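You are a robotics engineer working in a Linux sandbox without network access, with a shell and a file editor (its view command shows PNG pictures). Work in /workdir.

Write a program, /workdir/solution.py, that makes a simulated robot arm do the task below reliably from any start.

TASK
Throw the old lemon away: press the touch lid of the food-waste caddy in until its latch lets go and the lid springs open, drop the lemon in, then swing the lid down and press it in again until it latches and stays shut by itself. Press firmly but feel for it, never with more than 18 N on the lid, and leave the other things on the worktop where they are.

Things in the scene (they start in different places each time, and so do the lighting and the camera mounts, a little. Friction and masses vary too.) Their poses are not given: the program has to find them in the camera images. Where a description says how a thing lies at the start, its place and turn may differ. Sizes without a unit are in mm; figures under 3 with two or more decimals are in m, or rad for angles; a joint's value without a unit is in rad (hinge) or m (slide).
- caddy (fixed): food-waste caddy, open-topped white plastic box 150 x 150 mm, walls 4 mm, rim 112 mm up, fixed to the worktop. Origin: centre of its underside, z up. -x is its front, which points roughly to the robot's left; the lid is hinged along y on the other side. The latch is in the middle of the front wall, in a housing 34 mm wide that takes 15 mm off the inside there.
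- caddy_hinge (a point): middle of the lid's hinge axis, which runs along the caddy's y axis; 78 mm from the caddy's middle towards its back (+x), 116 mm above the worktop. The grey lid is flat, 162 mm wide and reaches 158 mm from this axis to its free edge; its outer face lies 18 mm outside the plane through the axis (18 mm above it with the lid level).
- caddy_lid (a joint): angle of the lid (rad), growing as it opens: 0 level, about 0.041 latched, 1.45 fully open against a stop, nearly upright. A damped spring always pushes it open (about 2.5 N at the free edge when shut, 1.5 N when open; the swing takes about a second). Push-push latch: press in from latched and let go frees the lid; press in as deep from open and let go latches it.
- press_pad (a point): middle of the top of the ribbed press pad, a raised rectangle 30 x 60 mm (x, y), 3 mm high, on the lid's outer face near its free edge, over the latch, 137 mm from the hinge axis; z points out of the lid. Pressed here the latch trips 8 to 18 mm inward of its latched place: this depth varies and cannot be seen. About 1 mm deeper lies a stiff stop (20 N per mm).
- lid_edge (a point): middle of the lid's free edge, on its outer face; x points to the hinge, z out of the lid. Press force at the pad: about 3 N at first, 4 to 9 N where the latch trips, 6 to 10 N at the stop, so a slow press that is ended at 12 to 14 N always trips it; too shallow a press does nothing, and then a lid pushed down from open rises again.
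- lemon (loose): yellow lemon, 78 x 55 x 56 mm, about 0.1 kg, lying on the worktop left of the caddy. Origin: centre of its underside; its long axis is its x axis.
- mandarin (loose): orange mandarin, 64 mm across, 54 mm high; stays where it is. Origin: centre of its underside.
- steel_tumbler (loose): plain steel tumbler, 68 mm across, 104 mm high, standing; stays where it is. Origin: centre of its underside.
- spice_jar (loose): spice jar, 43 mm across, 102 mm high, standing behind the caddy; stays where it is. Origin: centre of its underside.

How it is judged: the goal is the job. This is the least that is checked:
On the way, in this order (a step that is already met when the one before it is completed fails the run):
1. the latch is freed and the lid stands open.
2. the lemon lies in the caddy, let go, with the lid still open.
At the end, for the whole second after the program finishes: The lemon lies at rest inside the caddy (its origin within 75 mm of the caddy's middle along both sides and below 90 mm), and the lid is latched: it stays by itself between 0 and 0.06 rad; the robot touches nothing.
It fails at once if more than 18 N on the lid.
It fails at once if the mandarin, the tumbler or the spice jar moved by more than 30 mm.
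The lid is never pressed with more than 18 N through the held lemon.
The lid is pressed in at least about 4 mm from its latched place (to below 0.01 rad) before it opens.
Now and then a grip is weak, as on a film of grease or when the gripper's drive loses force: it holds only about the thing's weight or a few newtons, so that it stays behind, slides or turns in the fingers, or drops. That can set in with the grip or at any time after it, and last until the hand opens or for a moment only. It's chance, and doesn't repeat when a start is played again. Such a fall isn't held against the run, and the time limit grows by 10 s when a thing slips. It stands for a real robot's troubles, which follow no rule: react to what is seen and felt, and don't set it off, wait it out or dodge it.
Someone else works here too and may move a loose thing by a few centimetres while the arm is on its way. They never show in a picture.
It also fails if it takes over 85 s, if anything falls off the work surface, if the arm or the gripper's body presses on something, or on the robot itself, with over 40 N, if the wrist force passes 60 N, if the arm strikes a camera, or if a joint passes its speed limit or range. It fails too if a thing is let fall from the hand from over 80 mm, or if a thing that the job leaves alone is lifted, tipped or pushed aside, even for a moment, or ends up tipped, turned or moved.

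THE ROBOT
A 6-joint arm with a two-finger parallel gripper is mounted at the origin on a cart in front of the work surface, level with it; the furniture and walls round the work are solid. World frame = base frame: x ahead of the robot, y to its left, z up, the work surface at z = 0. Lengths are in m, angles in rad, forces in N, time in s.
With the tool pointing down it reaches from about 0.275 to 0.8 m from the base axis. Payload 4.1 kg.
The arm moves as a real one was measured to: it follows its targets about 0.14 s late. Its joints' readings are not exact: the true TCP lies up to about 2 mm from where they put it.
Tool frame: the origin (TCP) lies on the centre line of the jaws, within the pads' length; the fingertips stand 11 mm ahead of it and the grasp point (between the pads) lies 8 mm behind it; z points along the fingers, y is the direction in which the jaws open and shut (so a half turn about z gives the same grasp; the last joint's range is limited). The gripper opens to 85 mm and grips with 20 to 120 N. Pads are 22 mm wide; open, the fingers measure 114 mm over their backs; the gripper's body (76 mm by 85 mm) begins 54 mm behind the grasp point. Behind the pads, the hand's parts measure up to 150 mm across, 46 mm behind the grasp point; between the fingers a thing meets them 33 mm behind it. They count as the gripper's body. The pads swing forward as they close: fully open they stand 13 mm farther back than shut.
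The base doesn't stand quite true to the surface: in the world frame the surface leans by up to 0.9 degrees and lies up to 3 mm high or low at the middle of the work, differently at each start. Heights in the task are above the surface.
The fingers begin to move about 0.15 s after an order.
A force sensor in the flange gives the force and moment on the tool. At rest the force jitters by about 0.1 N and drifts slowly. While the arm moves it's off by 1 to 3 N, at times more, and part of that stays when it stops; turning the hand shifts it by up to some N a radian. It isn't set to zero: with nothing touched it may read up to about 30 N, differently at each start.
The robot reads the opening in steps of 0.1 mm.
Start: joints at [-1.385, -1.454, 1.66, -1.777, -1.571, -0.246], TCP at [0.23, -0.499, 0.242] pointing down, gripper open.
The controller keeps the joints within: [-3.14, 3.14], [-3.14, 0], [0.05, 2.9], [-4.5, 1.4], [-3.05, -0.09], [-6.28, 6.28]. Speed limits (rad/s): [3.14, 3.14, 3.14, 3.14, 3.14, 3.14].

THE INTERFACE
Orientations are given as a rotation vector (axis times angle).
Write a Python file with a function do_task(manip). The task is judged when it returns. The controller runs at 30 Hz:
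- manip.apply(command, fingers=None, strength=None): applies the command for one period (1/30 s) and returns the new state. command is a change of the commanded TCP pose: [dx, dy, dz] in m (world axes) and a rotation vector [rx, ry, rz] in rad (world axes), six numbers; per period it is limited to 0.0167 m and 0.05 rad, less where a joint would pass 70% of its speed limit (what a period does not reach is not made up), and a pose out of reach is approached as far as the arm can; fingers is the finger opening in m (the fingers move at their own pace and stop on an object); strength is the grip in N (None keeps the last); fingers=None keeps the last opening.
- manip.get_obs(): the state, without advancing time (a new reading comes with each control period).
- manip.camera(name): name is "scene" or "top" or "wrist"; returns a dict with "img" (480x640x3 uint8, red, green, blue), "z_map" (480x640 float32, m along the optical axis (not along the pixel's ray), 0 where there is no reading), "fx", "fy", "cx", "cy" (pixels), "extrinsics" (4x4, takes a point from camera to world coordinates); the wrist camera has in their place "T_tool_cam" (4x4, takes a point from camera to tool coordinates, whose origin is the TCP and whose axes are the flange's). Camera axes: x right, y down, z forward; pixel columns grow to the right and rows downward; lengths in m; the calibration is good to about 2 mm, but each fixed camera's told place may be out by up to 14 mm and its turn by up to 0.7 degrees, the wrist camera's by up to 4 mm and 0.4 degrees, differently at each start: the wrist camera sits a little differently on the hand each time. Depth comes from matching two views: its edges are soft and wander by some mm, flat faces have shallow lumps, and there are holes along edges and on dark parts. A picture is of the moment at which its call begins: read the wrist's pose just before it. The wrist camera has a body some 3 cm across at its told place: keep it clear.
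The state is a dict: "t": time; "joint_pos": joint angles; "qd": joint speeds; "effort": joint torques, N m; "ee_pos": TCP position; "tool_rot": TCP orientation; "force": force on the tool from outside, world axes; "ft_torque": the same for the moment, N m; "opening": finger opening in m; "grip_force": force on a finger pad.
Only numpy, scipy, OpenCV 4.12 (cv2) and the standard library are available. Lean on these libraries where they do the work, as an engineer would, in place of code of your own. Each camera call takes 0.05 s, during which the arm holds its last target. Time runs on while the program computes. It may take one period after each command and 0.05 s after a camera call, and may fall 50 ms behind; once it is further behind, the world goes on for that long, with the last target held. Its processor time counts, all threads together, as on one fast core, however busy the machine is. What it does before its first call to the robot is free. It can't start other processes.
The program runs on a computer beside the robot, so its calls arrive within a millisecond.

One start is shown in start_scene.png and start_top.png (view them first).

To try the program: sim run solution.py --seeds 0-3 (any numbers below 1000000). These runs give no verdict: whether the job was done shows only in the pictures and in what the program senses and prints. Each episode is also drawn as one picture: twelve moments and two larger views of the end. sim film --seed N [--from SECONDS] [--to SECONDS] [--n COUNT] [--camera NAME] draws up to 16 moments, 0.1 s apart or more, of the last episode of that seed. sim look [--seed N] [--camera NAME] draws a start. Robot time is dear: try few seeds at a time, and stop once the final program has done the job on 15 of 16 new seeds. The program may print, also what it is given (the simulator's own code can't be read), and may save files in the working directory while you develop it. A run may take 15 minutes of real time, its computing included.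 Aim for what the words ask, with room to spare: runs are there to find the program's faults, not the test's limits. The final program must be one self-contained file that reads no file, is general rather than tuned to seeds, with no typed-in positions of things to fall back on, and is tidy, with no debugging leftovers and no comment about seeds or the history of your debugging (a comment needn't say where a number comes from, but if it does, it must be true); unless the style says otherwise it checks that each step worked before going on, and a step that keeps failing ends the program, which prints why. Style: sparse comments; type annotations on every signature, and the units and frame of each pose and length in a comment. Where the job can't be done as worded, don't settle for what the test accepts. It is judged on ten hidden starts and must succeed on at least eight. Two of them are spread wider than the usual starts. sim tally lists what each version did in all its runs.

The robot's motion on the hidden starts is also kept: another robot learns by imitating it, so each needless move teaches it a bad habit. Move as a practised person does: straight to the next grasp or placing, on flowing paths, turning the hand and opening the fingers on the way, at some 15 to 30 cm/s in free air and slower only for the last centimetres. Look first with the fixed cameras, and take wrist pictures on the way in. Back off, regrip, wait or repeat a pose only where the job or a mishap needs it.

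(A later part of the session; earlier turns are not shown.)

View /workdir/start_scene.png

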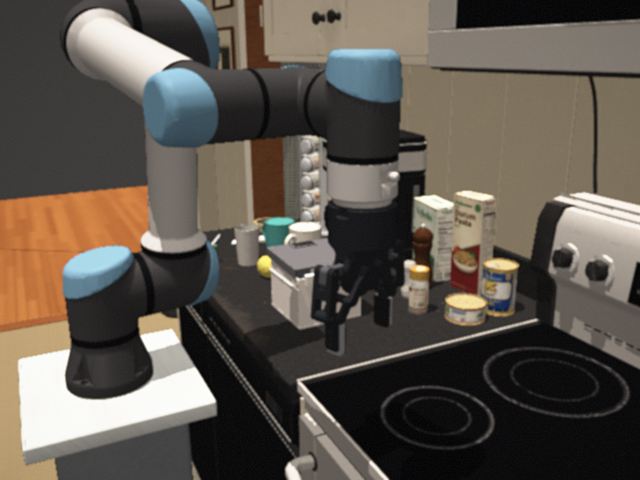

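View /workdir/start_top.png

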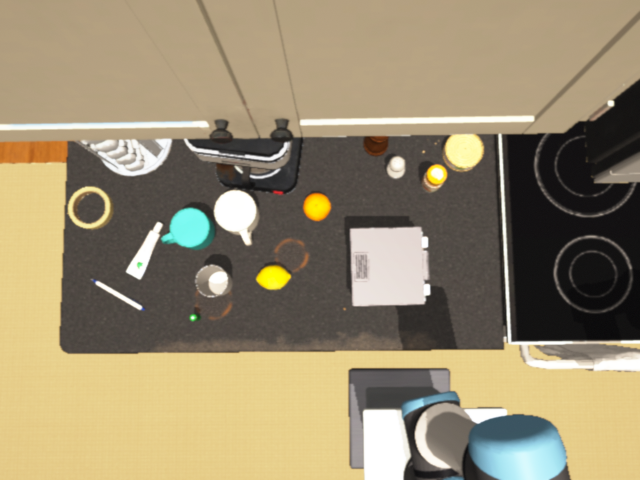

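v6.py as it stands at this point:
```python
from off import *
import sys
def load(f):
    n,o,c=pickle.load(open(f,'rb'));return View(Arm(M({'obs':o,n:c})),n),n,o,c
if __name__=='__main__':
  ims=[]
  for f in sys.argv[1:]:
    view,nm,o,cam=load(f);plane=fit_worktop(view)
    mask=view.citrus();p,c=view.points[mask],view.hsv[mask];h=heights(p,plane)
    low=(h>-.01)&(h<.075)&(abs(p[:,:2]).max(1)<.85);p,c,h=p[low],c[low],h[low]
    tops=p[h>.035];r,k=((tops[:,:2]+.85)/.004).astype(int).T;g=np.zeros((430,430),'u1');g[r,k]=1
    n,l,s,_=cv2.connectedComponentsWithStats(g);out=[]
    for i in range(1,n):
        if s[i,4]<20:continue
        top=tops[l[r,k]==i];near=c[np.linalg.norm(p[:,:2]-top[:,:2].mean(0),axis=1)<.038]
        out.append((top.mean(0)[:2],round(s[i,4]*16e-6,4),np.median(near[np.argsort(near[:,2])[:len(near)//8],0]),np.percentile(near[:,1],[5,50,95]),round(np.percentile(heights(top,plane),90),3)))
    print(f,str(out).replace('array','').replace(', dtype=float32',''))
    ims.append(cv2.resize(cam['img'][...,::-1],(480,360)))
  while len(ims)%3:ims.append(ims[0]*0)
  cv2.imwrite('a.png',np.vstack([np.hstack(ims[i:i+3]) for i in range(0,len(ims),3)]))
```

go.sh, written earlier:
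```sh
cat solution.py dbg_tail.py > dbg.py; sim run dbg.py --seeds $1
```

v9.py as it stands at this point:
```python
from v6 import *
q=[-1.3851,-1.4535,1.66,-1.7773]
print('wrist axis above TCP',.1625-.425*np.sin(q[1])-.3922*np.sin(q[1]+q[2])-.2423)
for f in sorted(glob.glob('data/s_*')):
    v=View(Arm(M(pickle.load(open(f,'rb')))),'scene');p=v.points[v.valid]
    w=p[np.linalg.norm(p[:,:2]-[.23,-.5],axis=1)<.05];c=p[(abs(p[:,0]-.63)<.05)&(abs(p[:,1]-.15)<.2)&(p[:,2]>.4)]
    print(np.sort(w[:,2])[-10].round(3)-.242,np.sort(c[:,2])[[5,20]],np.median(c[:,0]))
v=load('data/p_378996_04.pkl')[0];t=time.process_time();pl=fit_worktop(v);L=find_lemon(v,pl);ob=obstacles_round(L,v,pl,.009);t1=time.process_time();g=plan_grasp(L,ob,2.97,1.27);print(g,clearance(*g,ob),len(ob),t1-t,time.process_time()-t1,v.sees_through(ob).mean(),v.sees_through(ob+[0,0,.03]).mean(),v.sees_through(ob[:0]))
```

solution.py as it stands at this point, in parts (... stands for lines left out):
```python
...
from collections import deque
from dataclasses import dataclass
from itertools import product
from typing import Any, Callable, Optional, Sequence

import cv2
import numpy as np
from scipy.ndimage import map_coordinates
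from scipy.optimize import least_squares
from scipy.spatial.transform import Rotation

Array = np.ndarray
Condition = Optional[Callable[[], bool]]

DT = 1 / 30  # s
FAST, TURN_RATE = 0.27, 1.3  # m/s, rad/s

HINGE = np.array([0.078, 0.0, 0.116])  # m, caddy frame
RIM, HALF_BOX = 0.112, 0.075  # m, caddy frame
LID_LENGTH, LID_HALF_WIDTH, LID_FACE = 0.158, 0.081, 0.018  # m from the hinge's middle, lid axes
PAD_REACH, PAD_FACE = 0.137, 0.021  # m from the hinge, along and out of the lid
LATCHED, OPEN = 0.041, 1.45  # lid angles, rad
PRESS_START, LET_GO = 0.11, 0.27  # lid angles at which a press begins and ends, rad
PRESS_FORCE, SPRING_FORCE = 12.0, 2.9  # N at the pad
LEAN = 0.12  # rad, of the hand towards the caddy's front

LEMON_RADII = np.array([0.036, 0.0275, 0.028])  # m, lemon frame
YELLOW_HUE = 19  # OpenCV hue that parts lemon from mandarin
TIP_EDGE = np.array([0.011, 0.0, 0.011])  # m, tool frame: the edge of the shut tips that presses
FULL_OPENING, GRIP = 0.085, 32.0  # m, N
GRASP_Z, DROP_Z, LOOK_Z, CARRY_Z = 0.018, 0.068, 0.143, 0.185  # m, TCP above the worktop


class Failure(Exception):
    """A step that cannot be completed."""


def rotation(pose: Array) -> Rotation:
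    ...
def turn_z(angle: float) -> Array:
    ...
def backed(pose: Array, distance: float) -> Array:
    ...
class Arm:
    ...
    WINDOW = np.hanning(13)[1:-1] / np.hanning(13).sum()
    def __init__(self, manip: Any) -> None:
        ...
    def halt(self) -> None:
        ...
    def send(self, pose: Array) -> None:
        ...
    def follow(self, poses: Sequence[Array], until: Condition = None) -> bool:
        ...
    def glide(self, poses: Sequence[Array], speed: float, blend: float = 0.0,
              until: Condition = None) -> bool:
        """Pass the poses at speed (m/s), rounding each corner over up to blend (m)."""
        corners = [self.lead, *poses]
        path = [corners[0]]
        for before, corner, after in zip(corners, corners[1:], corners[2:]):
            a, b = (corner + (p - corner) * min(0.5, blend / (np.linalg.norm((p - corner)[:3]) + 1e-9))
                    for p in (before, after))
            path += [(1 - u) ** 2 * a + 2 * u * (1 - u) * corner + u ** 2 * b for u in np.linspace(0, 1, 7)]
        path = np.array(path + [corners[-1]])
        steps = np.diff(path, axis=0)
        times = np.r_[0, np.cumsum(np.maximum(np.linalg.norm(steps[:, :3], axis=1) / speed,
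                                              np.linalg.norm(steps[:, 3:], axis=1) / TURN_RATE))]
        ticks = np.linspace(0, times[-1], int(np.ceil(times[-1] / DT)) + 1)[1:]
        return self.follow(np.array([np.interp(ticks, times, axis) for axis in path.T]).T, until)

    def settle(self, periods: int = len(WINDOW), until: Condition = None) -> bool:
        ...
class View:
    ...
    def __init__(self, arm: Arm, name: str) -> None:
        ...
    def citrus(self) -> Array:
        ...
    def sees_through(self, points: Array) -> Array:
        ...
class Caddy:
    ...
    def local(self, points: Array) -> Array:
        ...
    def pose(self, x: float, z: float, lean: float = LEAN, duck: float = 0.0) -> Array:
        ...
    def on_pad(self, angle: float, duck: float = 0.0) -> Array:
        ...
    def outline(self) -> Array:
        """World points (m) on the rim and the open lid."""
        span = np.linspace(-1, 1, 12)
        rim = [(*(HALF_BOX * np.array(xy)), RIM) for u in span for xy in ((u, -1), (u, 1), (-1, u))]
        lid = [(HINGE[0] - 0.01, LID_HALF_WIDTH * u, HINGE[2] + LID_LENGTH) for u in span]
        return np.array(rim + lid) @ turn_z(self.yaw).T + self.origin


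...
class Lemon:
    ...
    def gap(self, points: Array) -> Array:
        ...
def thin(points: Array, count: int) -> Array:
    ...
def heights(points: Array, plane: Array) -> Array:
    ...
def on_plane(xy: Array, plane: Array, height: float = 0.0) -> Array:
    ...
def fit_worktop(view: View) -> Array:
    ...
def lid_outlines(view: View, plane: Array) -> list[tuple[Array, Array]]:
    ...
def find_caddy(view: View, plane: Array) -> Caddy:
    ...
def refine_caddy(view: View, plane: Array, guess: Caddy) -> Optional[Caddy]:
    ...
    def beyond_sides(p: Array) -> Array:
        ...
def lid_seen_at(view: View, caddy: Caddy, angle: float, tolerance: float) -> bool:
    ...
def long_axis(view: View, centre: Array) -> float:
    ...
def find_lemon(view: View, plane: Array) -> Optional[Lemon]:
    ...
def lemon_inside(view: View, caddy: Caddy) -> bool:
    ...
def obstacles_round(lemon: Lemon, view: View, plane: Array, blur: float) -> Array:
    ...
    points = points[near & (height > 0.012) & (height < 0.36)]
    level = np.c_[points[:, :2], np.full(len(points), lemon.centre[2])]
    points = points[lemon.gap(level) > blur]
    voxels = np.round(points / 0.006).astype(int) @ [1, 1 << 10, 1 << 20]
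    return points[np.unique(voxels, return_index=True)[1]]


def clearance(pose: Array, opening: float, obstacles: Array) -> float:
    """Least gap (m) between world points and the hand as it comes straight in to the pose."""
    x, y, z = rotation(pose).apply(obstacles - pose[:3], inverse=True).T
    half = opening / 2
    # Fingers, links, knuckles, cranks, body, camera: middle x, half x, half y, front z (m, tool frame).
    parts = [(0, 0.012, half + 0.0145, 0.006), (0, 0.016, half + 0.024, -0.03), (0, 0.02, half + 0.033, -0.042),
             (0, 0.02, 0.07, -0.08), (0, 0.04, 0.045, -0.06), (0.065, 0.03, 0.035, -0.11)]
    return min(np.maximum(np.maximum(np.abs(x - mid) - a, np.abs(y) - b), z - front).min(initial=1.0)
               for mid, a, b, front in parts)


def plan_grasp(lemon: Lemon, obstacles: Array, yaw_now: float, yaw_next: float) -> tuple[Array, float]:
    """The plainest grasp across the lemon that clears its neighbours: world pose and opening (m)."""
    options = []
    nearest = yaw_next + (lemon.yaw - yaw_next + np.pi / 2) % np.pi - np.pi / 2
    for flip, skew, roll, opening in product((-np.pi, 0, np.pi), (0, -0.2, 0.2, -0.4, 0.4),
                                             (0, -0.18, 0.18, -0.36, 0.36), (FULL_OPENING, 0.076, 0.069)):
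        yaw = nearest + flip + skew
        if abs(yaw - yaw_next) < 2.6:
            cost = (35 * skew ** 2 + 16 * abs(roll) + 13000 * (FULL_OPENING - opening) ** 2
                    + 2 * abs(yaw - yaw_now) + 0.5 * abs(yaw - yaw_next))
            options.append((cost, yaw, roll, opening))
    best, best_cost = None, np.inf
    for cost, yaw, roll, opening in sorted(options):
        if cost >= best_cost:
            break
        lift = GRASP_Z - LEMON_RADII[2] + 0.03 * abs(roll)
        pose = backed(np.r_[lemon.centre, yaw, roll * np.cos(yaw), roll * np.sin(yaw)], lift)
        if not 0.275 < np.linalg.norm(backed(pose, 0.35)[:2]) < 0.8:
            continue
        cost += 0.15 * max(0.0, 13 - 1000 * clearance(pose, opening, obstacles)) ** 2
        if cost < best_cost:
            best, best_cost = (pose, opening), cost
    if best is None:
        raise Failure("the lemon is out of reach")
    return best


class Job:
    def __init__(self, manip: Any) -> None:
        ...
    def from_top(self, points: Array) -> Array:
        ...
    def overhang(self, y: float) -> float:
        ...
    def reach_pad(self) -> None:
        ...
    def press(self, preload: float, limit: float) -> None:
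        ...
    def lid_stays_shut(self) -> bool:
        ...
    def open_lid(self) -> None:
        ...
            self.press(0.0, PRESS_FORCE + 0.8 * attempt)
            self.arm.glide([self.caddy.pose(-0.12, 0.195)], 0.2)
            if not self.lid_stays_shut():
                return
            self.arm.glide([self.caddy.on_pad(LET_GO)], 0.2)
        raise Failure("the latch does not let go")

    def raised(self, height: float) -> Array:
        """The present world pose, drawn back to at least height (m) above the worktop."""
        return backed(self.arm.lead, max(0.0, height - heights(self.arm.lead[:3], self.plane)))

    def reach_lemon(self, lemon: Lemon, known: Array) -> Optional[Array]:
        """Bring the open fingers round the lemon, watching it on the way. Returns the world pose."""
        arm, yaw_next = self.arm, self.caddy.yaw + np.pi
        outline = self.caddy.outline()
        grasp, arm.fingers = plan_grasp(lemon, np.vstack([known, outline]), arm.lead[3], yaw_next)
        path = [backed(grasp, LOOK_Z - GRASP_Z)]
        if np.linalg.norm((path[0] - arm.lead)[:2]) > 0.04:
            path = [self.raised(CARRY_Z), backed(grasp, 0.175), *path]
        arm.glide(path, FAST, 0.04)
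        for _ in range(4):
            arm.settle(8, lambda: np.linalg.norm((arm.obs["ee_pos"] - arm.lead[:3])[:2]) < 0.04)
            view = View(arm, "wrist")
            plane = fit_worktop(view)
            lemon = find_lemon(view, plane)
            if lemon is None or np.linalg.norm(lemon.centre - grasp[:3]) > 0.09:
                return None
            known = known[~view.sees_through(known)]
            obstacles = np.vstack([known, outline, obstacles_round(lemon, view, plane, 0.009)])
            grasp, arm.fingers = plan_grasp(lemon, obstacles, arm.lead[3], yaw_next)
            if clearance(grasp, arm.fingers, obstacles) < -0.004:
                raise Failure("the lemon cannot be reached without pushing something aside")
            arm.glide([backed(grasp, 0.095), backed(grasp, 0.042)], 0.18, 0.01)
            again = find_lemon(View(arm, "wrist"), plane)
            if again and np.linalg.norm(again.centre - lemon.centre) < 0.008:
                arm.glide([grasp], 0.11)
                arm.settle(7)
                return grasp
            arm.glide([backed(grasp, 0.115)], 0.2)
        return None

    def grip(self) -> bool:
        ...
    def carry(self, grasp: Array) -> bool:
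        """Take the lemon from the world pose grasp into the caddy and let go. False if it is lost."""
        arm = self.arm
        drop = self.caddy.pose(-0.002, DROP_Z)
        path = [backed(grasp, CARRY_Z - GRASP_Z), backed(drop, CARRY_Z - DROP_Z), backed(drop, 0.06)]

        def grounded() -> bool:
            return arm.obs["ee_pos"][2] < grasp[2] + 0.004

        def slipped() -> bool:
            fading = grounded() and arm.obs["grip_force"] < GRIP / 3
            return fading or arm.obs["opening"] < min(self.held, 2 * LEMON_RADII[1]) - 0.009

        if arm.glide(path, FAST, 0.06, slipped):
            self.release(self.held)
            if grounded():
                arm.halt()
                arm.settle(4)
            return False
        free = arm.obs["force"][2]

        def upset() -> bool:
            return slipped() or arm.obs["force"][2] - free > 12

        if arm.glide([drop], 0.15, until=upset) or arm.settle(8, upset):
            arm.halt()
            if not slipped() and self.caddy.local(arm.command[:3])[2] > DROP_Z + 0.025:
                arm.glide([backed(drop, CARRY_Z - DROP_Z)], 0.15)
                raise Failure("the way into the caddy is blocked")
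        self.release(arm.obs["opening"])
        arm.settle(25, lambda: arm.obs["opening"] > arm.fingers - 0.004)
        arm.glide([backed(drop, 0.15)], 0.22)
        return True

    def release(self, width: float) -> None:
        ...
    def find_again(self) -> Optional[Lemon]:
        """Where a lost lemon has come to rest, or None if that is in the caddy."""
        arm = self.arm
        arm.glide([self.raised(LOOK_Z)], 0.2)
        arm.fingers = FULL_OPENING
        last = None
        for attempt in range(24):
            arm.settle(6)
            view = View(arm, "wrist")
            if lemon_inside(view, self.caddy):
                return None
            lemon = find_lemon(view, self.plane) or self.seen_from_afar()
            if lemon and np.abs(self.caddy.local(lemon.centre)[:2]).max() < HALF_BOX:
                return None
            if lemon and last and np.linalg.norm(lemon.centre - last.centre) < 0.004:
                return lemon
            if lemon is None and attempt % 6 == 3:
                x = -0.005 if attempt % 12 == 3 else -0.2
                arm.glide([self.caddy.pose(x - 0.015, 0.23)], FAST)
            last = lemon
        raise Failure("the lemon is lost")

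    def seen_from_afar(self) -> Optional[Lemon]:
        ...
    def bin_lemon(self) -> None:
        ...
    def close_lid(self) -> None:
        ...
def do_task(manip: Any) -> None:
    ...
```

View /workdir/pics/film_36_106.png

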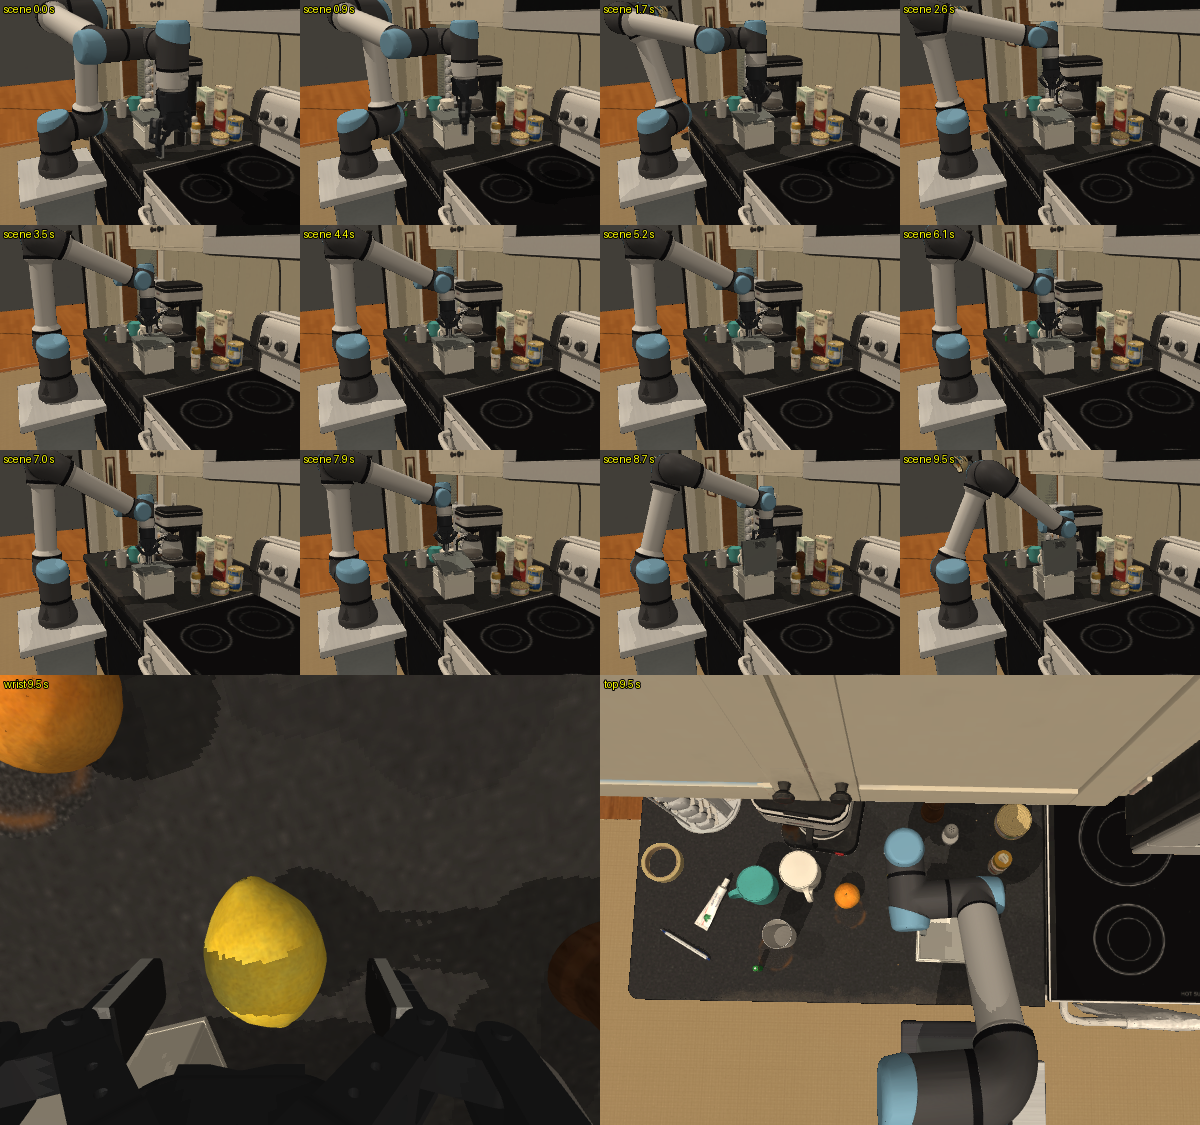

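```bash
cd /workdir; python3 - <<'E'
s=open('solution.py').read()
def rep(a,b):
    global s
    assert s.count(a)==1,a
    s=s.replace(a,b)
i=s.index("def plan_grasp");j=s.index("class Job")
s=s[:i]+'''def arm_clearance(pose: Array, obstacles: Array) -> float:
    """Least gap (m) between world points and the wrist and forearm at the world pose; -1 if out of reach."""
    down = rotation(pose).apply([0, 0, 1])
    wrist3 = pose[:3] - HAND * down
    radius = np.linalg.norm(wrist3[:2])
    if not 0.29 < radius < 0.8:
        return -1.0
    ahead, left, up = turn_z(np.arctan2(wrist3[1], wrist3[0]) - np.arcsin(WRIST_ACROSS / radius)).T
    outward = ahead * -down[2] + up * (down @ ahead)
    wrist2 = wrist3 - WRIST_OUT * outward / np.linalg.norm(outward)
    wrist1 = wrist2 - WRIST_ACROSS * left
    reach, rise = wrist1 @ ahead, wrist1[2] - SHOULDER
    span = np.hypot(reach, rise)
    slope = np.arccos((FOREARM ** 2 + span ** 2 - UPPER_ARM ** 2) / (2 * FOREARM * span)) - np.arctan2(rise, reach)
    elbow = wrist1 + FOREARM * (up * np.sin(slope) - ahead * np.cos(slope))
    axes = np.linspace([wrist3, wrist2, wrist1], [wrist2, wrist1 - 0.05 * left, elbow], 16)
    return cdist(axes.reshape(-1, 3), obstacles).min(initial=1.0) - LINK_RADIUS


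def plan_grasp(lemon: Lemon, obstacles: Array, now: Array, yaw_next: float) -> tuple[Array, float, float]:
    """The plainest grasp across the lemon that clears its neighbours, coming from the world pose now.

    Returns the world pose, the opening (m) and the least gap (m).
    """
    options = []
    nearest = yaw_next + (lemon.yaw - yaw_next + np.pi / 2) % np.pi - np.pi / 2
    for flip, skew, roll, pitch in product((-np.pi, 0, np.pi), (0, -0.2, 0.2, -0.4, 0.4),
                                           (0, -0.18, 0.18, -0.36, 0.36), (0, -0.22, 0.22, -0.44, 0.44)):
        yaw = nearest + flip + skew
        if abs(yaw - yaw_next) < 2.6:
            c, s = np.cos(yaw), np.sin(yaw)
            tilt_x, tilt_y = roll * c - pitch * s, roll * s + pitch * c
            # Leaning away from the robot costs extra: the space under the cabinets is poorly seen.
            cost = (35 * skew ** 2 + 16 * abs(roll) + 12 * abs(pitch) + 15 * max(0.0, tilt_y)
                    + 2 * (abs(yaw - now[3]) + abs(tilt_x - now[4]) + abs(tilt_y - now[5]))
                    + 0.5 * abs(yaw - yaw_next))
            lift = GRASP_Z - LEMON_RADII[2] + 0.03 * abs(roll) + 0.004 * abs(pitch)  # m
            options.append((cost, lift, yaw, tilt_x, tilt_y))
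    tall = thin(obstacles[obstacles[:, 2] > 0.17], 300)
    best, best_cost = None, np.inf
    for cost, lift, *angles in sorted(options):
        if cost >= best_cost:
            break
        pose = backed(np.r_[lemon.centre, angles], lift)
        arm_gap = arm_clearance(pose, tall) - 0.012
        if cost + crowding(arm_gap) >= best_cost:
            continue
        for opening, narrowness in ((FULL_OPENING, 0.0), (0.076, 1.0), (0.069, 3.3)):
            gap = min(arm_gap, hand_clearance(pose, opening, obstacles))
            if cost + narrowness + crowding(gap) < best_cost:
                best, best_cost = (pose, opening, gap), cost + narrowness + crowding(gap)
    return best


def crowding(gap: float) -> float:
    """The cost of passing something at gap (m)."""
    return 0.15 * max(0.0, 13 - 1000 * gap) ** 2


'''+s[j:]
rep("def clearance(","def hand_clearance(")
rep("tall = thin(obstacles[obstacles[:, 2] > 0.17], 300)","tall = obstacles[obstacles[:, 2] > 0.17]")
rep("from scipy.spatial.t","from scipy.spatial.distance import cdist\nfrom scipy.spatial.t")
rep("\nHINGE =","""SHOULDER, UPPER_ARM, FOREARM = 0.1625, 0.425, 0.392  # m, link lengths from the base
WRIST_ACROSS, WRIST_OUT, HAND = 0.133, 0.1, 0.262  # m, link lengths on to the TCP
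LINK_RADIUS = 0.042  # m

HINGE =""")
rep("grasp, arm.fingers = plan_grasp(lemon, np.vstack([known, outline]), arm.lead[3], yaw_next)","grasp, arm.fingers, _ = plan_grasp(lemon, np.vstack([known, outline]), arm.lead, yaw_next)")
rep("""grasp, arm.fingers = plan_grasp(lemon, obstacles, arm.lead[3], yaw_next)
            if clearance(grasp, arm.fingers, obstacles) <""","""grasp, arm.fingers, gap = plan_grasp(lemon, obstacles, arm.lead, yaw_next)
            if gap <""")
rep("lid = [(HINGE[0] - 0.01, LID_HALF_WIDTH * u, HINGE[2] + LID_LENGTH) for u in span]","""top = HINGE[2] + LID_LENGTH
        lid = [(x, LID_HALF_WIDTH * u, top) for u in span for x in (0.055, HINGE[0])]
        striker = [(0.035, 0.0, top - 0.015)]""")
rep("rim + lid)","rim + lid + striker)")
rep("0.018, 0.068,","0.018, 0.08,")
rep("backed(drop, 0.06)]","backed(drop, 0.05)]");rep("backed(drop, 0.15)]","backed(drop, 0.14)]");rep("DROP_Z + 0.025","DROP_Z + 0.015")
rep("path = [backed(grasp, CARRY_Z - GRASP_Z), backed","path = [self.raised(CARRY_Z), backed")
rep("path = [self.raised(CARRY_Z), backed(grasp, 0.175), *path]","path = [self.raised(arm.lead, CARRY_Z), self.raised(grasp, CARRY_Z + 0.005), *path]")
rep("self.raised(CARRY_Z)","self.raised(grasp, CARRY_Z)");rep("self.raised(LOOK_Z)","self.raised(arm.lead, LOOK_Z)")
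i=s.index("    def raised");j=s.index("    def reach_lemon")
s=s[:i]+'''    def raised(self, pose: Array, height: float) -> Array:
        """The world pose, drawn back to at least height (m) above the worktop."""
        return backed(pose, max(0.0, height - heights(pose[:3], self.plane)) / np.cos(np.hypot(*pose[4:])))

'''+s[j:]
open('solution.py','w').write(s)
E
sed -i "s/,\*( \[round(clearance.*else \[\]))/)/" dbg_tail.py
cat > v11.py <<'E'
from v6 import *
for xy,yaw in product(((.38,.15),(.4,-.08),(.55,-.08),(.55,.1)),(-2.1,-1.57,-1.05)):
    c=Caddy(np.r_[xy,0],yaw);print(round(arm_clearance(c.pose(-.002,DROP_Z),c.outline()),3),end=' ')
print()
r=np.random.default_rng(0);R=[]
for i in range(400):
    c=Caddy(np.r_[r.uniform(.38,.55),r.uniform(-.06,.12),0],-np.pi/2+r.uniform(-.5,.5))
    L=Lemon(np.r_[r.uniform(.33,.62),c.origin[1]+r.uniform(.08,.3),.028],r.uniform(0,3.14))
    if abs(c.local(L.centre)[:2]).max()<.135:continue
    t=time.process_time();g=plan_grasp(L,c.outline(),c.pose(-.12,.195),c.yaw+np.pi);R.append((g[2],time.process_time()-t,np.hypot(*g[0][4:]),c.local(L.centre)[:2],g[0],np.linalg.norm(backed(g[0],.46)[:2])))
print(len(R),np.mean([x[2]>0 for x in R]),max(x[1] for x in R),min(x[5] for x in R),max(x[5] for x in R))
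for x in sorted(R,key=lambda x:x[0])[:5]+sorted(R,key=lambda x:-x[2])[:5]:print(x)
v=load('data/p_378996_04.pkl')[0];pl=fit_worktop(v);L=find_lemon(v,pl);ob=obstacles_round(L,v,pl,.009);t1=time.process_time();print(plan_grasp(L,ob,np.r_[0,0,0,2.97,0,0],1.27),time.process_time()-t1)
E
OPENBLAS_NUM_THREADS=1 python3 v11.py; sh go.sh 106 | cut -c1-200;sh go.sh 2 | cut -c1-200
```

```text
0.032 0.026 0.044 0.026 0.048 0.064 0.027 0.039 0.064 0.03 0.027 0.054 
320 0.35625 0.024018193000000077 0.29299991860163405 0.7764471133236749
(0.008735904335197293, 0.012917470000000097, 0.36, array([-0.136, -0.019]), array([ 0.426,  0.181,  0.029,  0.304, -0.344, -0.108]), 0.5053905507162451)
(0.010315879460123929, 0.004632595000000128, 0.18, array([-0.172,  0.065]), array([ 0.52 ,  0.18 ,  0.023, -0.012, -0.18 ,  0.002]), 0.5833079683909759)
(0.010539556916149929, 0.011301645000000082, 0.4753945729601885, array([-0.084,  0.139]), array([ 0.52 ,  0.225,  0.025,  1.376, -0.467, -0.092]), 0.6449852004115375)
(0.010817065540858668, 0.009808448000000025, 0.2842534080710379, array([-0.147,  0.017]), array([ 0.494,  0.2  ,  0.024,  2.207, -0.284,  0.014]), 0.5984535620101264)
(0.010836481915354284, 0.0034519250000000223, 0.22, array([-0.146, -0.004]), array([ 0.421,  0.254,  0.019,  2.71 , -0.092, -0.2  ]), 0.44362158105773447)
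(0.0226752032439229, 0.018698141, 0.5685068161420759, array([-0.058,  0.174]), array([ 0.604,  0.234,  0.03 ,  2.621, -0.531, -0.203]), 0.694663649112049)
(0.015105352876375853, 0.012816530999999909, 0.4753945729601885, array([-0.04 ,  0.219]), array([ 0.613,  0.056,  0.025,  2.5  , -0.408, -0.245]), 0.5567974994493442)
(0.010539556916149929, 0.011301645000000082, 0.4753945729601885, array([-0.084,  0.139]), array([ 0.52 ,  0.225,  0.025,  1.376, -0.467, -0.092]), 0.6449852004115375)
(0.027337640403004505, 0.004854010999999936, 0.44000000000000006, array([-0.155,  0.063]), array([ 0.573,  0.213,  0.021,  1.957, -0.408, -0.166]), 0.6366559261426661)
(0.014521123341983872, 0.004943874999999931, 0.44, array([-0.141,  0.092]), array([ 0.59 ,  0.128,  0.021,  1.957, -0.408, -0.166]), 0.6012489463806864)
(array([ 0.585,  0.305,  0.018,  2.655, -0.   ,  0.   ]), 0.076, 0.008280555073125362) 0.0410120169999999
seed 106: ran (22.52 s)
  peaks (forces smoothed over 0.04 s; joint_speed as a share of its limit): {'wrist_N': 12.12, 'joint_speed': 0.25}
  printed:
    0.05 find_caddy Caddy(origin=array([ 0.4548,  0.073 , -0.0051]), yaw=-1.623106403242342)
    0.05 find_lemon Lemon(centre=array([0.5875, 0.1843, 0.0253]), yaw=-1.6576566798712637)
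    2.72 refine_caddy Caddy(origin=array([ 0.4583,  0.076 , -0.0024]), yaw=-1.604064764745669)
    pressed 17.6 mm deep with 12.1 N
    7.83 lid_seen_at False
    7.83 plan_grasp (array([ 0.5914,  0.1861,  0.0239,  1.4839, -0.454 , -0.1412]), 0.085, 0.01016912866740953)
    8.55 find_lemon Lemon(centre=array([0.5907, 0.1902, 0.0286]), yaw=-1.6995294745287568)
    8.55 plan_grasp (array([ 0.5911,  0.1889,  0.0261,  1.4421, -0.4595, -0.122 ]), 0.076, 0.01350554552455386)
    9.07 find_lemon Lemon(centre=array([0.5902, 0.1905, 0.0286]), yaw=-1.7534329091565715)
    10.15 lid_seen_at True
    13.23 lemon_inside True
    pressed 18.0 mm deep with 12.5 N
    20.85 lid_seen_at True
    the lemon is in the caddy and the lid is latched
    log 345327
seed 106 drawn, picture: /workdir/pics/film_37_106.png
1 run
seed 2: ran (24.37 s, 0.05 s of it while the program computed)
  peaks (forces smoothed over 0.04 s; joint_speed as a share of its limit): {'wrist_N': 12.71, 'joint_speed': 0.33}; upsets: ['lemon was moved 19 mm at 9.2 s']
  printed:
    0.05 find_caddy Caddy(origin=array([ 0.5213, -0.0155,  0.0077]), yaw=-1.826382826087)
    0.05 find_lemon Lemon(centre=array([0.5707, 0.3165, 0.0395]), yaw=3.114316741866338)
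    2.48 refine_caddy Caddy(origin=array([ 0.5103, -0.0263, -0.0016]), yaw=-1.8701681848769358)
    pressed 20.7 mm deep with 12.3 N
    8.07 lid_seen_at False
    8.07 plan_grasp (array([ 0.5598,  0.3057,  0.0139,  2.9143, -0.    ,  0.    ]), 0.076, 0.012317693246586381)
    9.52 find_lemon Lemon(centre=array([0.5846, 0.3045, 0.0284]), yaw=3.0565619565326627)
    9.57 plan_grasp (array([ 0.585 ,  0.3052,  0.0238,  2.6566,  0.1592, -0.0839]), 0.085, 0.008961209518586932)
    10.15 find_lemon Lemon(centre=array([0.5841, 0.3048, 0.0284]), yaw=-0.09001540090416575)
    11.30 lid_seen_at True
    14.65 lemon_inside True
    pressed 21.3 mm deep with 12.3 N
    22.70 lid_seen_at True
    the lemon is in the caddy and the lid is latched
    log 378996
seed 2 drawn, picture: /workdir/pics/film_38_2.png
1 run
```

```bash
cd /workdir; sim run solution.py --seeds 200-207 | cut -c1-220 | sed 's/(forces smoothed.*limit)//' | grep -v -E "printed|drawn"
```

```text
seed 200: ran (23.82 s)
  peaks : {'wrist_N': 13.85, 'joint_speed': 0.4}
    pressed 14.8 mm deep with 12.8 N
    pressed 15.0 mm deep with 12.2 N
    the lemon is in the caddy and the lid is latched
seed 201: ran (23.85 s)
  peaks : {'wrist_N': 19.0, 'joint_speed': 0.32}
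    pressed 19.6 mm deep with 12.3 N
    pressed 20.1 mm deep with 12.7 N
    the lemon is in the caddy and the lid is latched
seed 202: ran (21.78 s)
  peaks : {'wrist_N': 12.96, 'joint_speed': 0.28}
    pressed 14.4 mm deep with 12.0 N
    pressed 14.9 mm deep with 12.4 N
    the lemon is in the caddy and the lid is latched
seed 203: ran (21.32 s)
  peaks : {'wrist_N': 12.52, 'joint_speed': 0.22}; upsets: ['lemon was moved 23 mm at 4.4 s']
    pressed 11.6 mm deep with 12.5 N
    pressed 12.2 mm deep with 12.4 N
    the lemon is in the caddy and the lid is latched
seed 204: ran (24.52 s)
  peaks : {'wrist_N': 12.26, 'joint_speed': 0.67}
    pressed 20.1 mm deep with 12.4 N
    pressed 20.6 mm deep with 12.2 N
    the lemon is in the caddy and the lid is latched
seed 205: ran (24.02 s)
  peaks : {'wrist_N': 13.03, 'joint_speed': 0.33}; upsets: ['lemon was moved 21 mm at 3.2 s']
    pressed 21.1 mm deep with 12.0 N
    pressed 21.7 mm deep with 12.3 N
    the lemon is in the caddy and the lid is latched
seed 206: ran (22.65 s)
  peaks : {'wrist_N': 13.18, 'joint_speed': 0.4}
    pressed 13.4 mm deep with 12.8 N
    pressed 14.2 mm deep with 12.5 N
    the lemon is in the caddy and the lid is latched
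seed 207: ran (22.32 s)
  peaks : {'wrist_N': 12.63, 'joint_speed': 0.39}; upsets: ['lemon was moved 16 mm at 7.6 s']
    pressed 15.3 mm deep with 12.0 N
    pressed 15.8 mm deep with 12.0 N
    the lemon is in the caddy and the lid is latched
8 run
```

```bash
cd /workdir; python3 - <<'E'
s=open('solution.py').read()
i=s.index("        times = np.r_[0");j=s.index("        ticks =")
s=s[:i]+'''        # The last joint makes up for the base's turn too, and must stay below the controller's cap.
        x, y = path[:, 0] + HAND * path[:, 5], path[:, 1] - HAND * path[:, 4]
        base = np.diff(np.arctan2(y, x) - np.arcsin(np.minimum(WRIST_ACROSS / np.hypot(x, y), 1)))
        times = np.r_[0, np.cumsum(np.max([np.linalg.norm(steps[:, :3], axis=1) / speed,
                                           np.linalg.norm(steps[:, 3:], axis=1) / TURN_RATE,
                                           np.abs(steps[:, 3] - base) / JOINT_RATE,
                                           np.abs(base) / JOINT_RATE], axis=0))]
'''+s[j:]
s=s.replace("FAST, TURN_RATE = 0.27, 1.3  # m/s, rad/s","FAST, TURN_RATE, JOINT_RATE = 0.27, 1.3, 1.75  # m/s, rad/s, rad/s")
open('solution.py','w').write(s)
E
sh go.sh 201 | cut -c1-200 | tee o.txt; k=$(awk '/ log /{print $2}' o.txt); python3 - <<E
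import pickle,numpy as np
log=pickle.load(open('data/l_$k.pkl','rb'));f0=log[100][2]['force']
for c,f,o in log[100:]:
    d=o['force']-f0
    if np.linalg.norm(d)>12.5:print(round(o['t'],2),o['ee_pos'].round(3),d.round(1),round(o['opening'],3),round(o['grip_force'],1))
E
```

```text
seed 201: ran (23.85 s)
  peaks (forces smoothed over 0.04 s; joint_speed as a share of its limit): {'wrist_N': 18.94, 'joint_speed': 0.32}
  printed:
    0.05 find_caddy Caddy(origin=array([ 0.5167,  0.0012, -0.0065]), yaw=-1.537720995818981)
    0.05 find_lemon Lemon(centre=array([0.3542, 0.2496, 0.0224]), yaw=2.9048196424901165)
    2.55 refine_caddy Caddy(origin=array([ 0.5159, -0.0135, -0.0047]), yaw=-1.5183769270812455)
    pressed 19.6 mm deep with 12.3 N
    8.00 lid_seen_at False
    8.00 plan_grasp (array([ 0.3535,  0.235 ,  0.0086,  2.9048, -0.    ,  0.    ]), 0.085, 0.0650943113287762)
    9.18 find_lemon Lemon(centre=array([0.3545, 0.2382, 0.023 ]), yaw=2.8839279697085978)
    9.18 plan_grasp (array([ 0.3545,  0.2382,  0.013 ,  2.8839, -0.    ,  0.    ]), 0.085, 0.06970692232979907)
    9.70 find_lemon Lemon(centre=array([0.3544, 0.2379, 0.023 ]), yaw=2.8797630950028017)
    10.85 lid_seen_at True
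    14.20 lemon_inside True
    pressed 20.1 mm deep with 12.6 N
    22.18 lid_seen_at True
    the lemon is in the caddy and the lid is latched
    log 350978
seed 201 drawn, picture: /workdir/pics/film_47_201.png
1 run
6.98 [0.513 0.037 0.132] [-2.2  0.8 12.4] -0.0 6.4
7.02 [0.513 0.037 0.132] [-2.3  0.7 13.4] -0.0 6.7
7.05 [0.513 0.037 0.132] [-2.1  0.6 12.6] -0.0 6.6
10.73 [0.355 0.238 0.013] [-7.2 -3.2 24.4] 0.053 29.1
10.77 [0.355 0.238 0.013] [-5.7 -2.3 18.7] 0.053 29.9
10.8 [0.355 0.238 0.013] [-5.  -1.8 17.1] 0.053 30.2
10.88 [0.355 0.238 0.013] [-4.6 -1.8 16.3] 0.053 30.3
10.92 [0.355 0.238 0.013] [-4.8 -1.7 15.8] 0.053 30.4
10.95 [0.355 0.238 0.013] [-3.4 -1.1 12.9] 0.053 30.9
```

```bash
cd /workdir; sim run solution.py --seeds 300-315 | cut -c1-250 | sed 's/(forces smoothed.*limit)//' | grep -v -E "printed|drawn"; sim tally | tail -8; python3 - <<'E'
import cv2,glob,numpy as np
ims=[cv2.resize(cv2.imread(glob.glob(f'pics/film_*_{s}.png')[0])[675:],(660,248),interpolation=3) for s in range(300,316)]
ims+=[ims[0]*0]*2
cv2.imwrite('a.png',np.vstack([np.hstack(ims[i:i+3]) for i in range(0,18,3)]))
E
```

View /workdir/a.png

```text
seed 300: ran (22.25 s)
  peaks : {'wrist_N': 13.71, 'joint_speed': 0.36}; upsets: ['lemon was moved 15 mm at 7.7 s']
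    pressed 17.4 mm deep with 12.7 N
    pressed 17.9 mm deep with 12.0 N
    the lemon is in the caddy and the lid is latched
seed 301: ran (24.48 s)
  peaks : {'wrist_N': 13.18, 'joint_speed': 0.33}; upsets: ['lemon was moved 23 mm at 8.8 s']
    pressed 18.7 mm deep with 12.2 N
    pressed 19.0 mm deep with 12.5 N
    the lemon is in the caddy and the lid is latched
seed 302: ran (21.82 s)
  peaks : {'wrist_N': 12.88, 'joint_speed': 0.29}; upsets: ['lemon was moved 35 mm at 7.3 s']
    pressed 16.4 mm deep with 12.6 N
    pressed 16.9 mm deep with 12.3 N
    the lemon is in the caddy and the lid is latched
seed 303: ran (24.22 s)
  peaks : {'wrist_N': 12.49, 'joint_speed': 0.5}
    pressed 20.1 mm deep with 12.6 N
    pressed 20.7 mm deep with 12.1 N
    the lemon is in the caddy and the lid is latched
seed 304: ran (24.22 s)
  peaks : {'wrist_N': 13.13, 'joint_speed': 0.52}
    pressed 20.0 mm deep with 12.3 N
    pressed 20.3 mm deep with 12.6 N
    the lemon is in the caddy and the lid is latched
seed 305: ran (21.12 s)
  peaks : {'wrist_N': 13.47, 'joint_speed': 0.28}; upsets: ['lemon was moved 32 mm at 6.8 s']
    pressed 11.4 mm deep with 12.7 N
    pressed 12.1 mm deep with 12.1 N
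    the lemon is in the caddy and the lid is latched
seed 306: ran (22.12 s)
  peaks : {'wrist_N': 13.03, 'joint_speed': 0.3}; upsets: ['lemon was moved 31 mm at 7.4 s']
    pressed 12.2 mm deep with 12.4 N
    pressed 12.9 mm deep with 12.1 N
    the lemon is in the caddy and the lid is latched
seed 307: ran (24.18 s)
  peaks : {'wrist_N': 12.12, 'joint_speed': 0.46}
    pressed 15.3 mm deep with 12.4 N
    pressed 15.9 mm deep with 12.3 N
    the lemon is in the caddy and the lid is latched
seed 308: ran (22.55 s)
  peaks : {'wrist_N': 13.15, 'joint_speed': 0.29}; upsets: ['lemon was moved 21 mm at 7.5 s']
    pressed 15.6 mm deep with 12.5 N
    pressed 16.1 mm deep with 12.5 N
    the lemon is in the caddy and the lid is latched
seed 309: ran (22.22 s)
  peaks : {'wrist_N': 13.46, 'joint_speed': 0.41}
    pressed 13.7 mm deep with 12.3 N
    pressed 14.3 mm deep with 12.6 N
    the lemon is in the caddy and the lid is latched
seed 310: ran (24.68 s)
  peaks : {'wrist_N': 12.38, 'joint_speed': 0.55}
    pressed 22.0 mm deep with 12.2 N
    pressed 22.5 mm deep with 12.3 N
    the lemon is in the caddy and the lid is latched
seed 311: ran (21.18 s)
  peaks : {'wrist_N': 12.66, 'joint_speed': 0.29}
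    pressed 11.4 mm deep with 12.4 N
    pressed 12.0 mm deep with 12.3 N
    the lemon is in the caddy and the lid is latched
seed 312: ran (24.85 s)
  peaks : {'wrist_N': 12.53, 'joint_speed': 0.45}; upsets: ['lemon was moved 31 mm at 9.2 s']
    pressed 24.7 mm deep with 12.4 N
    pressed 25.5 mm deep with 12.4 N
    the lemon is in the caddy and the lid is latched
seed 313: ran (25.25 s)
  peaks : {'wrist_N': 12.5, 'joint_speed': 0.26}; upsets: ['lemon was moved 16 mm at 3.1 s']
    pressed 25.6 mm deep with 12.5 N
    pressed 26.3 mm deep with 12.2 N
    the lemon is in the caddy and the lid is latched
seed 314: ran (25.92 s)
  peaks : {'wrist_N': 13.06, 'joint_speed': 0.29}; upsets: ['lemon was moved 18 mm at 9.5 s']
    pressed 24.7 mm deep with 12.8 N
    pressed 25.2 mm deep with 12.4 N
    the lemon is in the caddy and the lid is latched
seed 315: ran (25.12 s)
  peaks : {'wrist_N': 12.84, 'joint_speed': 0.29}
    pressed 22.1 mm deep with 12.0 N
    pressed 22.6 mm deep with 12.4 N
    the lemon is in the caddy and the lid is latched
16 run
version 4, dbg.py: 1 runs, on seeds 1; peak wrist force 14 N, highest fall 0 mm, largest shift of a thing to be left alone 0 mm
version 5, dbg.py: 8 runs, on seeds 1,4-10; peak wrist force 16 N, highest fall 33 mm, largest shift of a thing to be left alone 0 mm
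version 6, fault.py: 3 runs, on seeds 4,6,10; peak wrist force 16 N, highest fall 127 mm, largest shift of a thing to be left alone 0 mm
version 7, solution.py: 8 runs, on seeds 100-107; peak wrist force 14 N, highest fall 31 mm, largest shift of a thing to be left alone 0 mm
version 8, dbg.py: 2 runs, on seeds 2,106; peak wrist force 13 N, highest fall 34 mm, largest shift of a thing to be left alone 0 mm
version 9, solution.py: 8 runs, on seeds 200-207; peak wrist force 19 N, highest fall 43 mm, largest shift of a thing to be left alone 0 mm
version 10, dbg.py: 1 runs, on seeds 201; peak wrist force 19 N, highest fall 42 mm, largest shift of a thing to be left alone 0 mm
version 11, solution.py as it stands: 16 runs, on seeds 300-315; peak wrist force 14 N, highest fall 45 mm, largest shift of a thing to be left alone 0 mm
```

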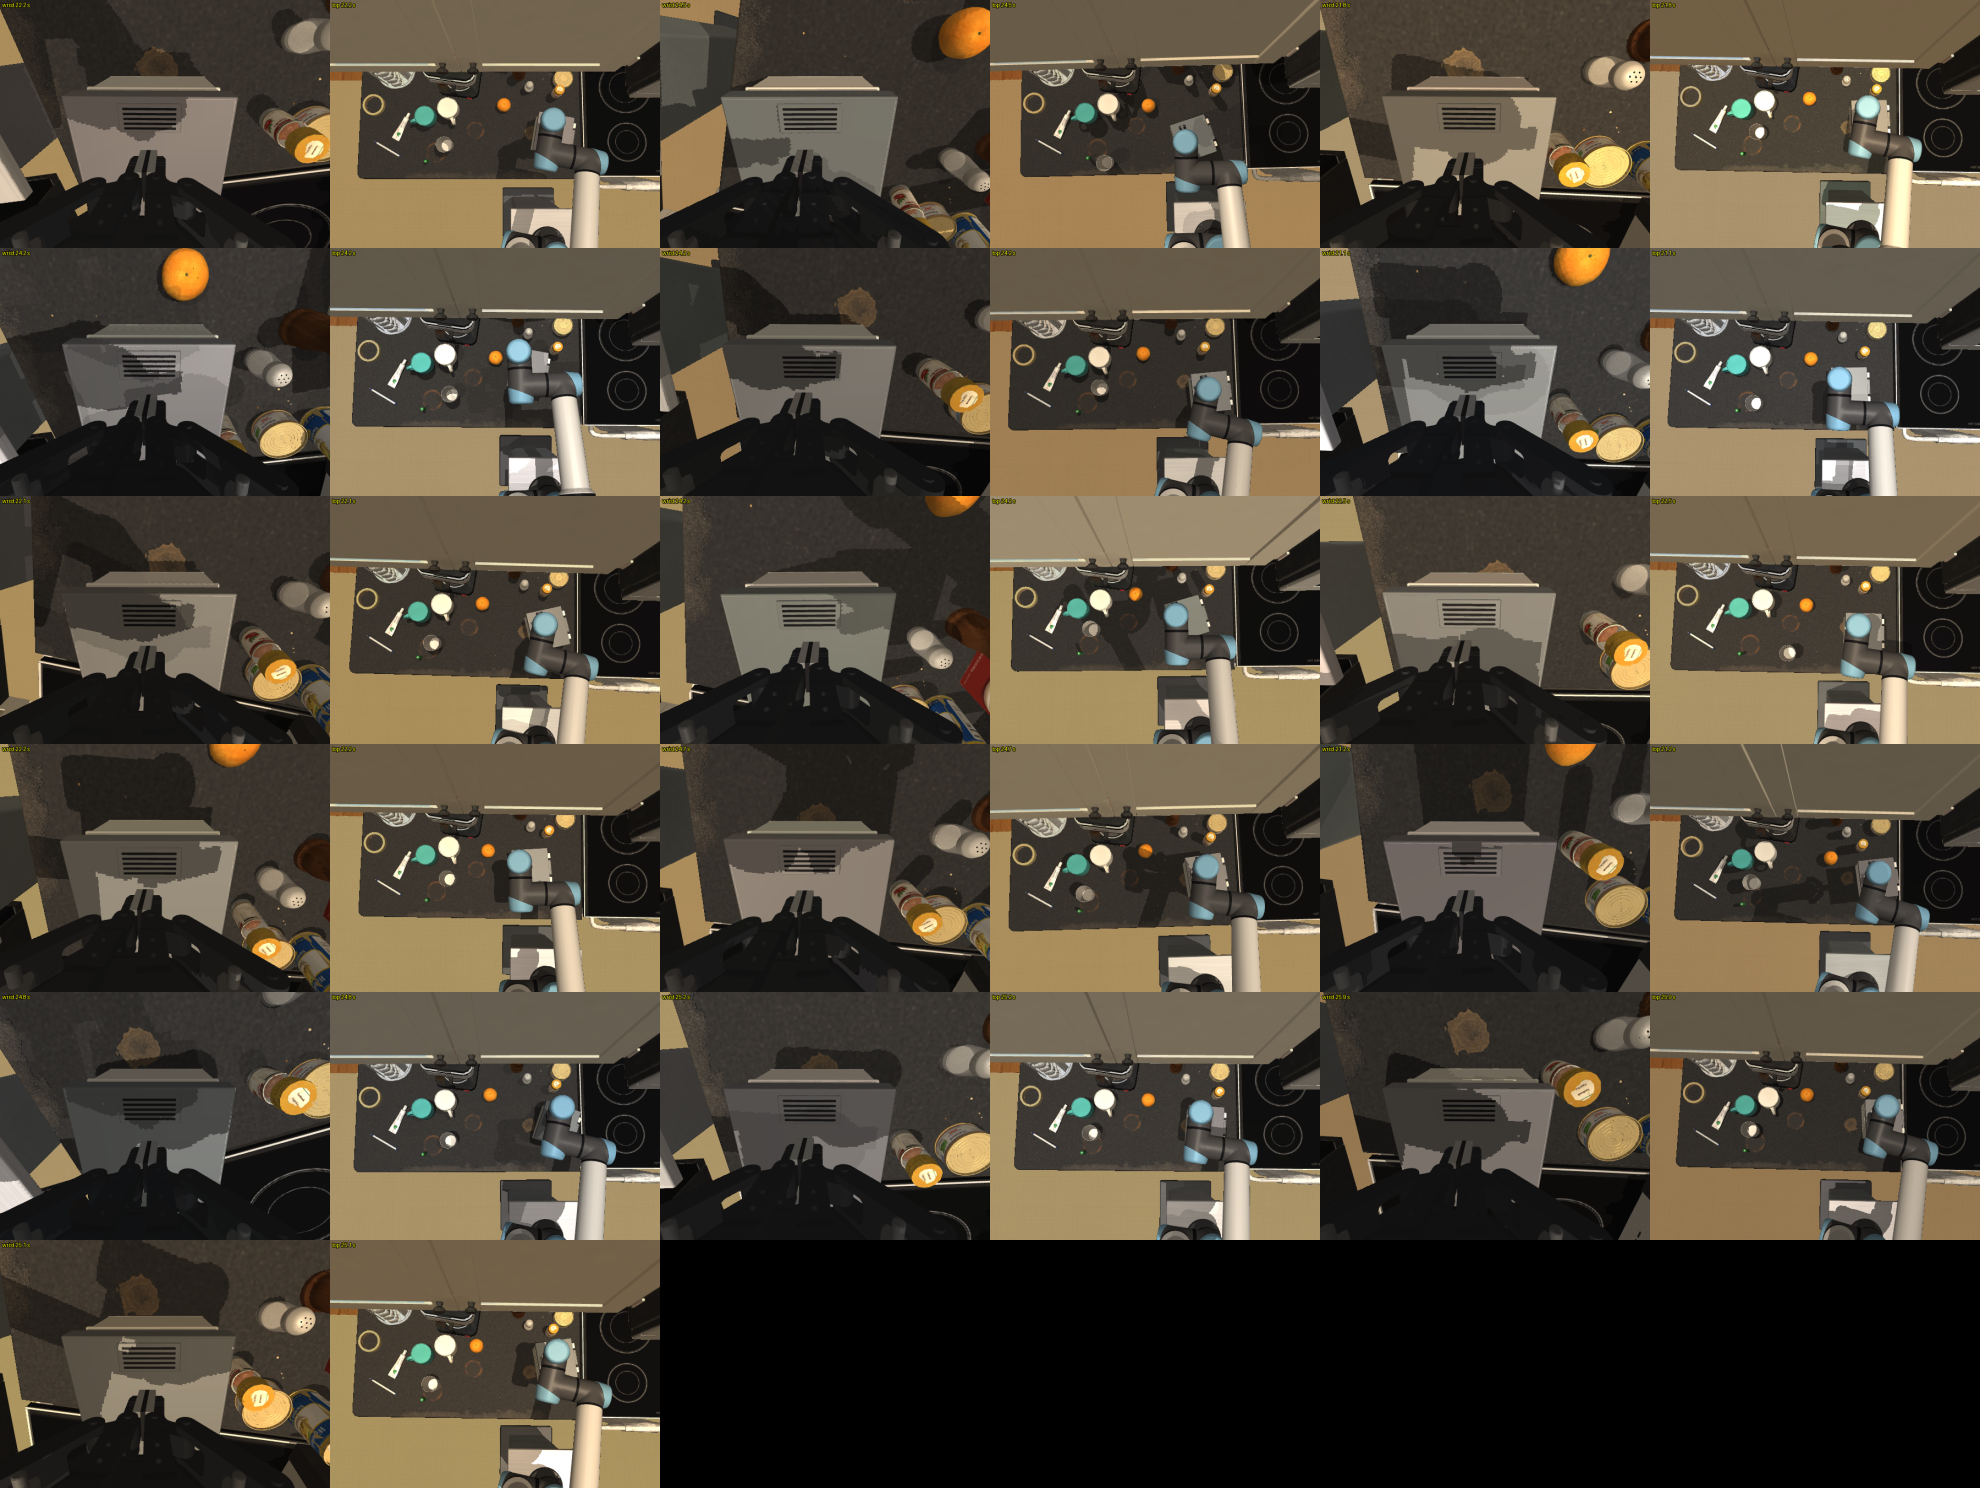

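```bash
cd /workdir; rm -rf data __pycache__ v.py v[0-9]*.py dump.py exp.py dbg.py dbg_tail.py fault.py inj.py off.py tr.py go.sh o.txt a.png; python3 - <<'E'
import ast
t=ast.parse(open('solution.py').read())
print([f.name for f in ast.walk(t) if isinstance(f,ast.FunctionDef) and (f.returns is None or any(a.annotation is None and a.arg!='self' for a in f.args.args))])
E
grep -n -i -E "seed|debug|pickle|open\(" solution.py; ls; sim tally | tail -1
```

```text
[]
pics
solution.py
start_scene.png
start_top.png
version 11, solution.py as it stands: 16 runs, on seeds 300-315; peak wrist force 14 N, highest fall 45 mm, largest shift of a thing to be left alone 0 mm
```

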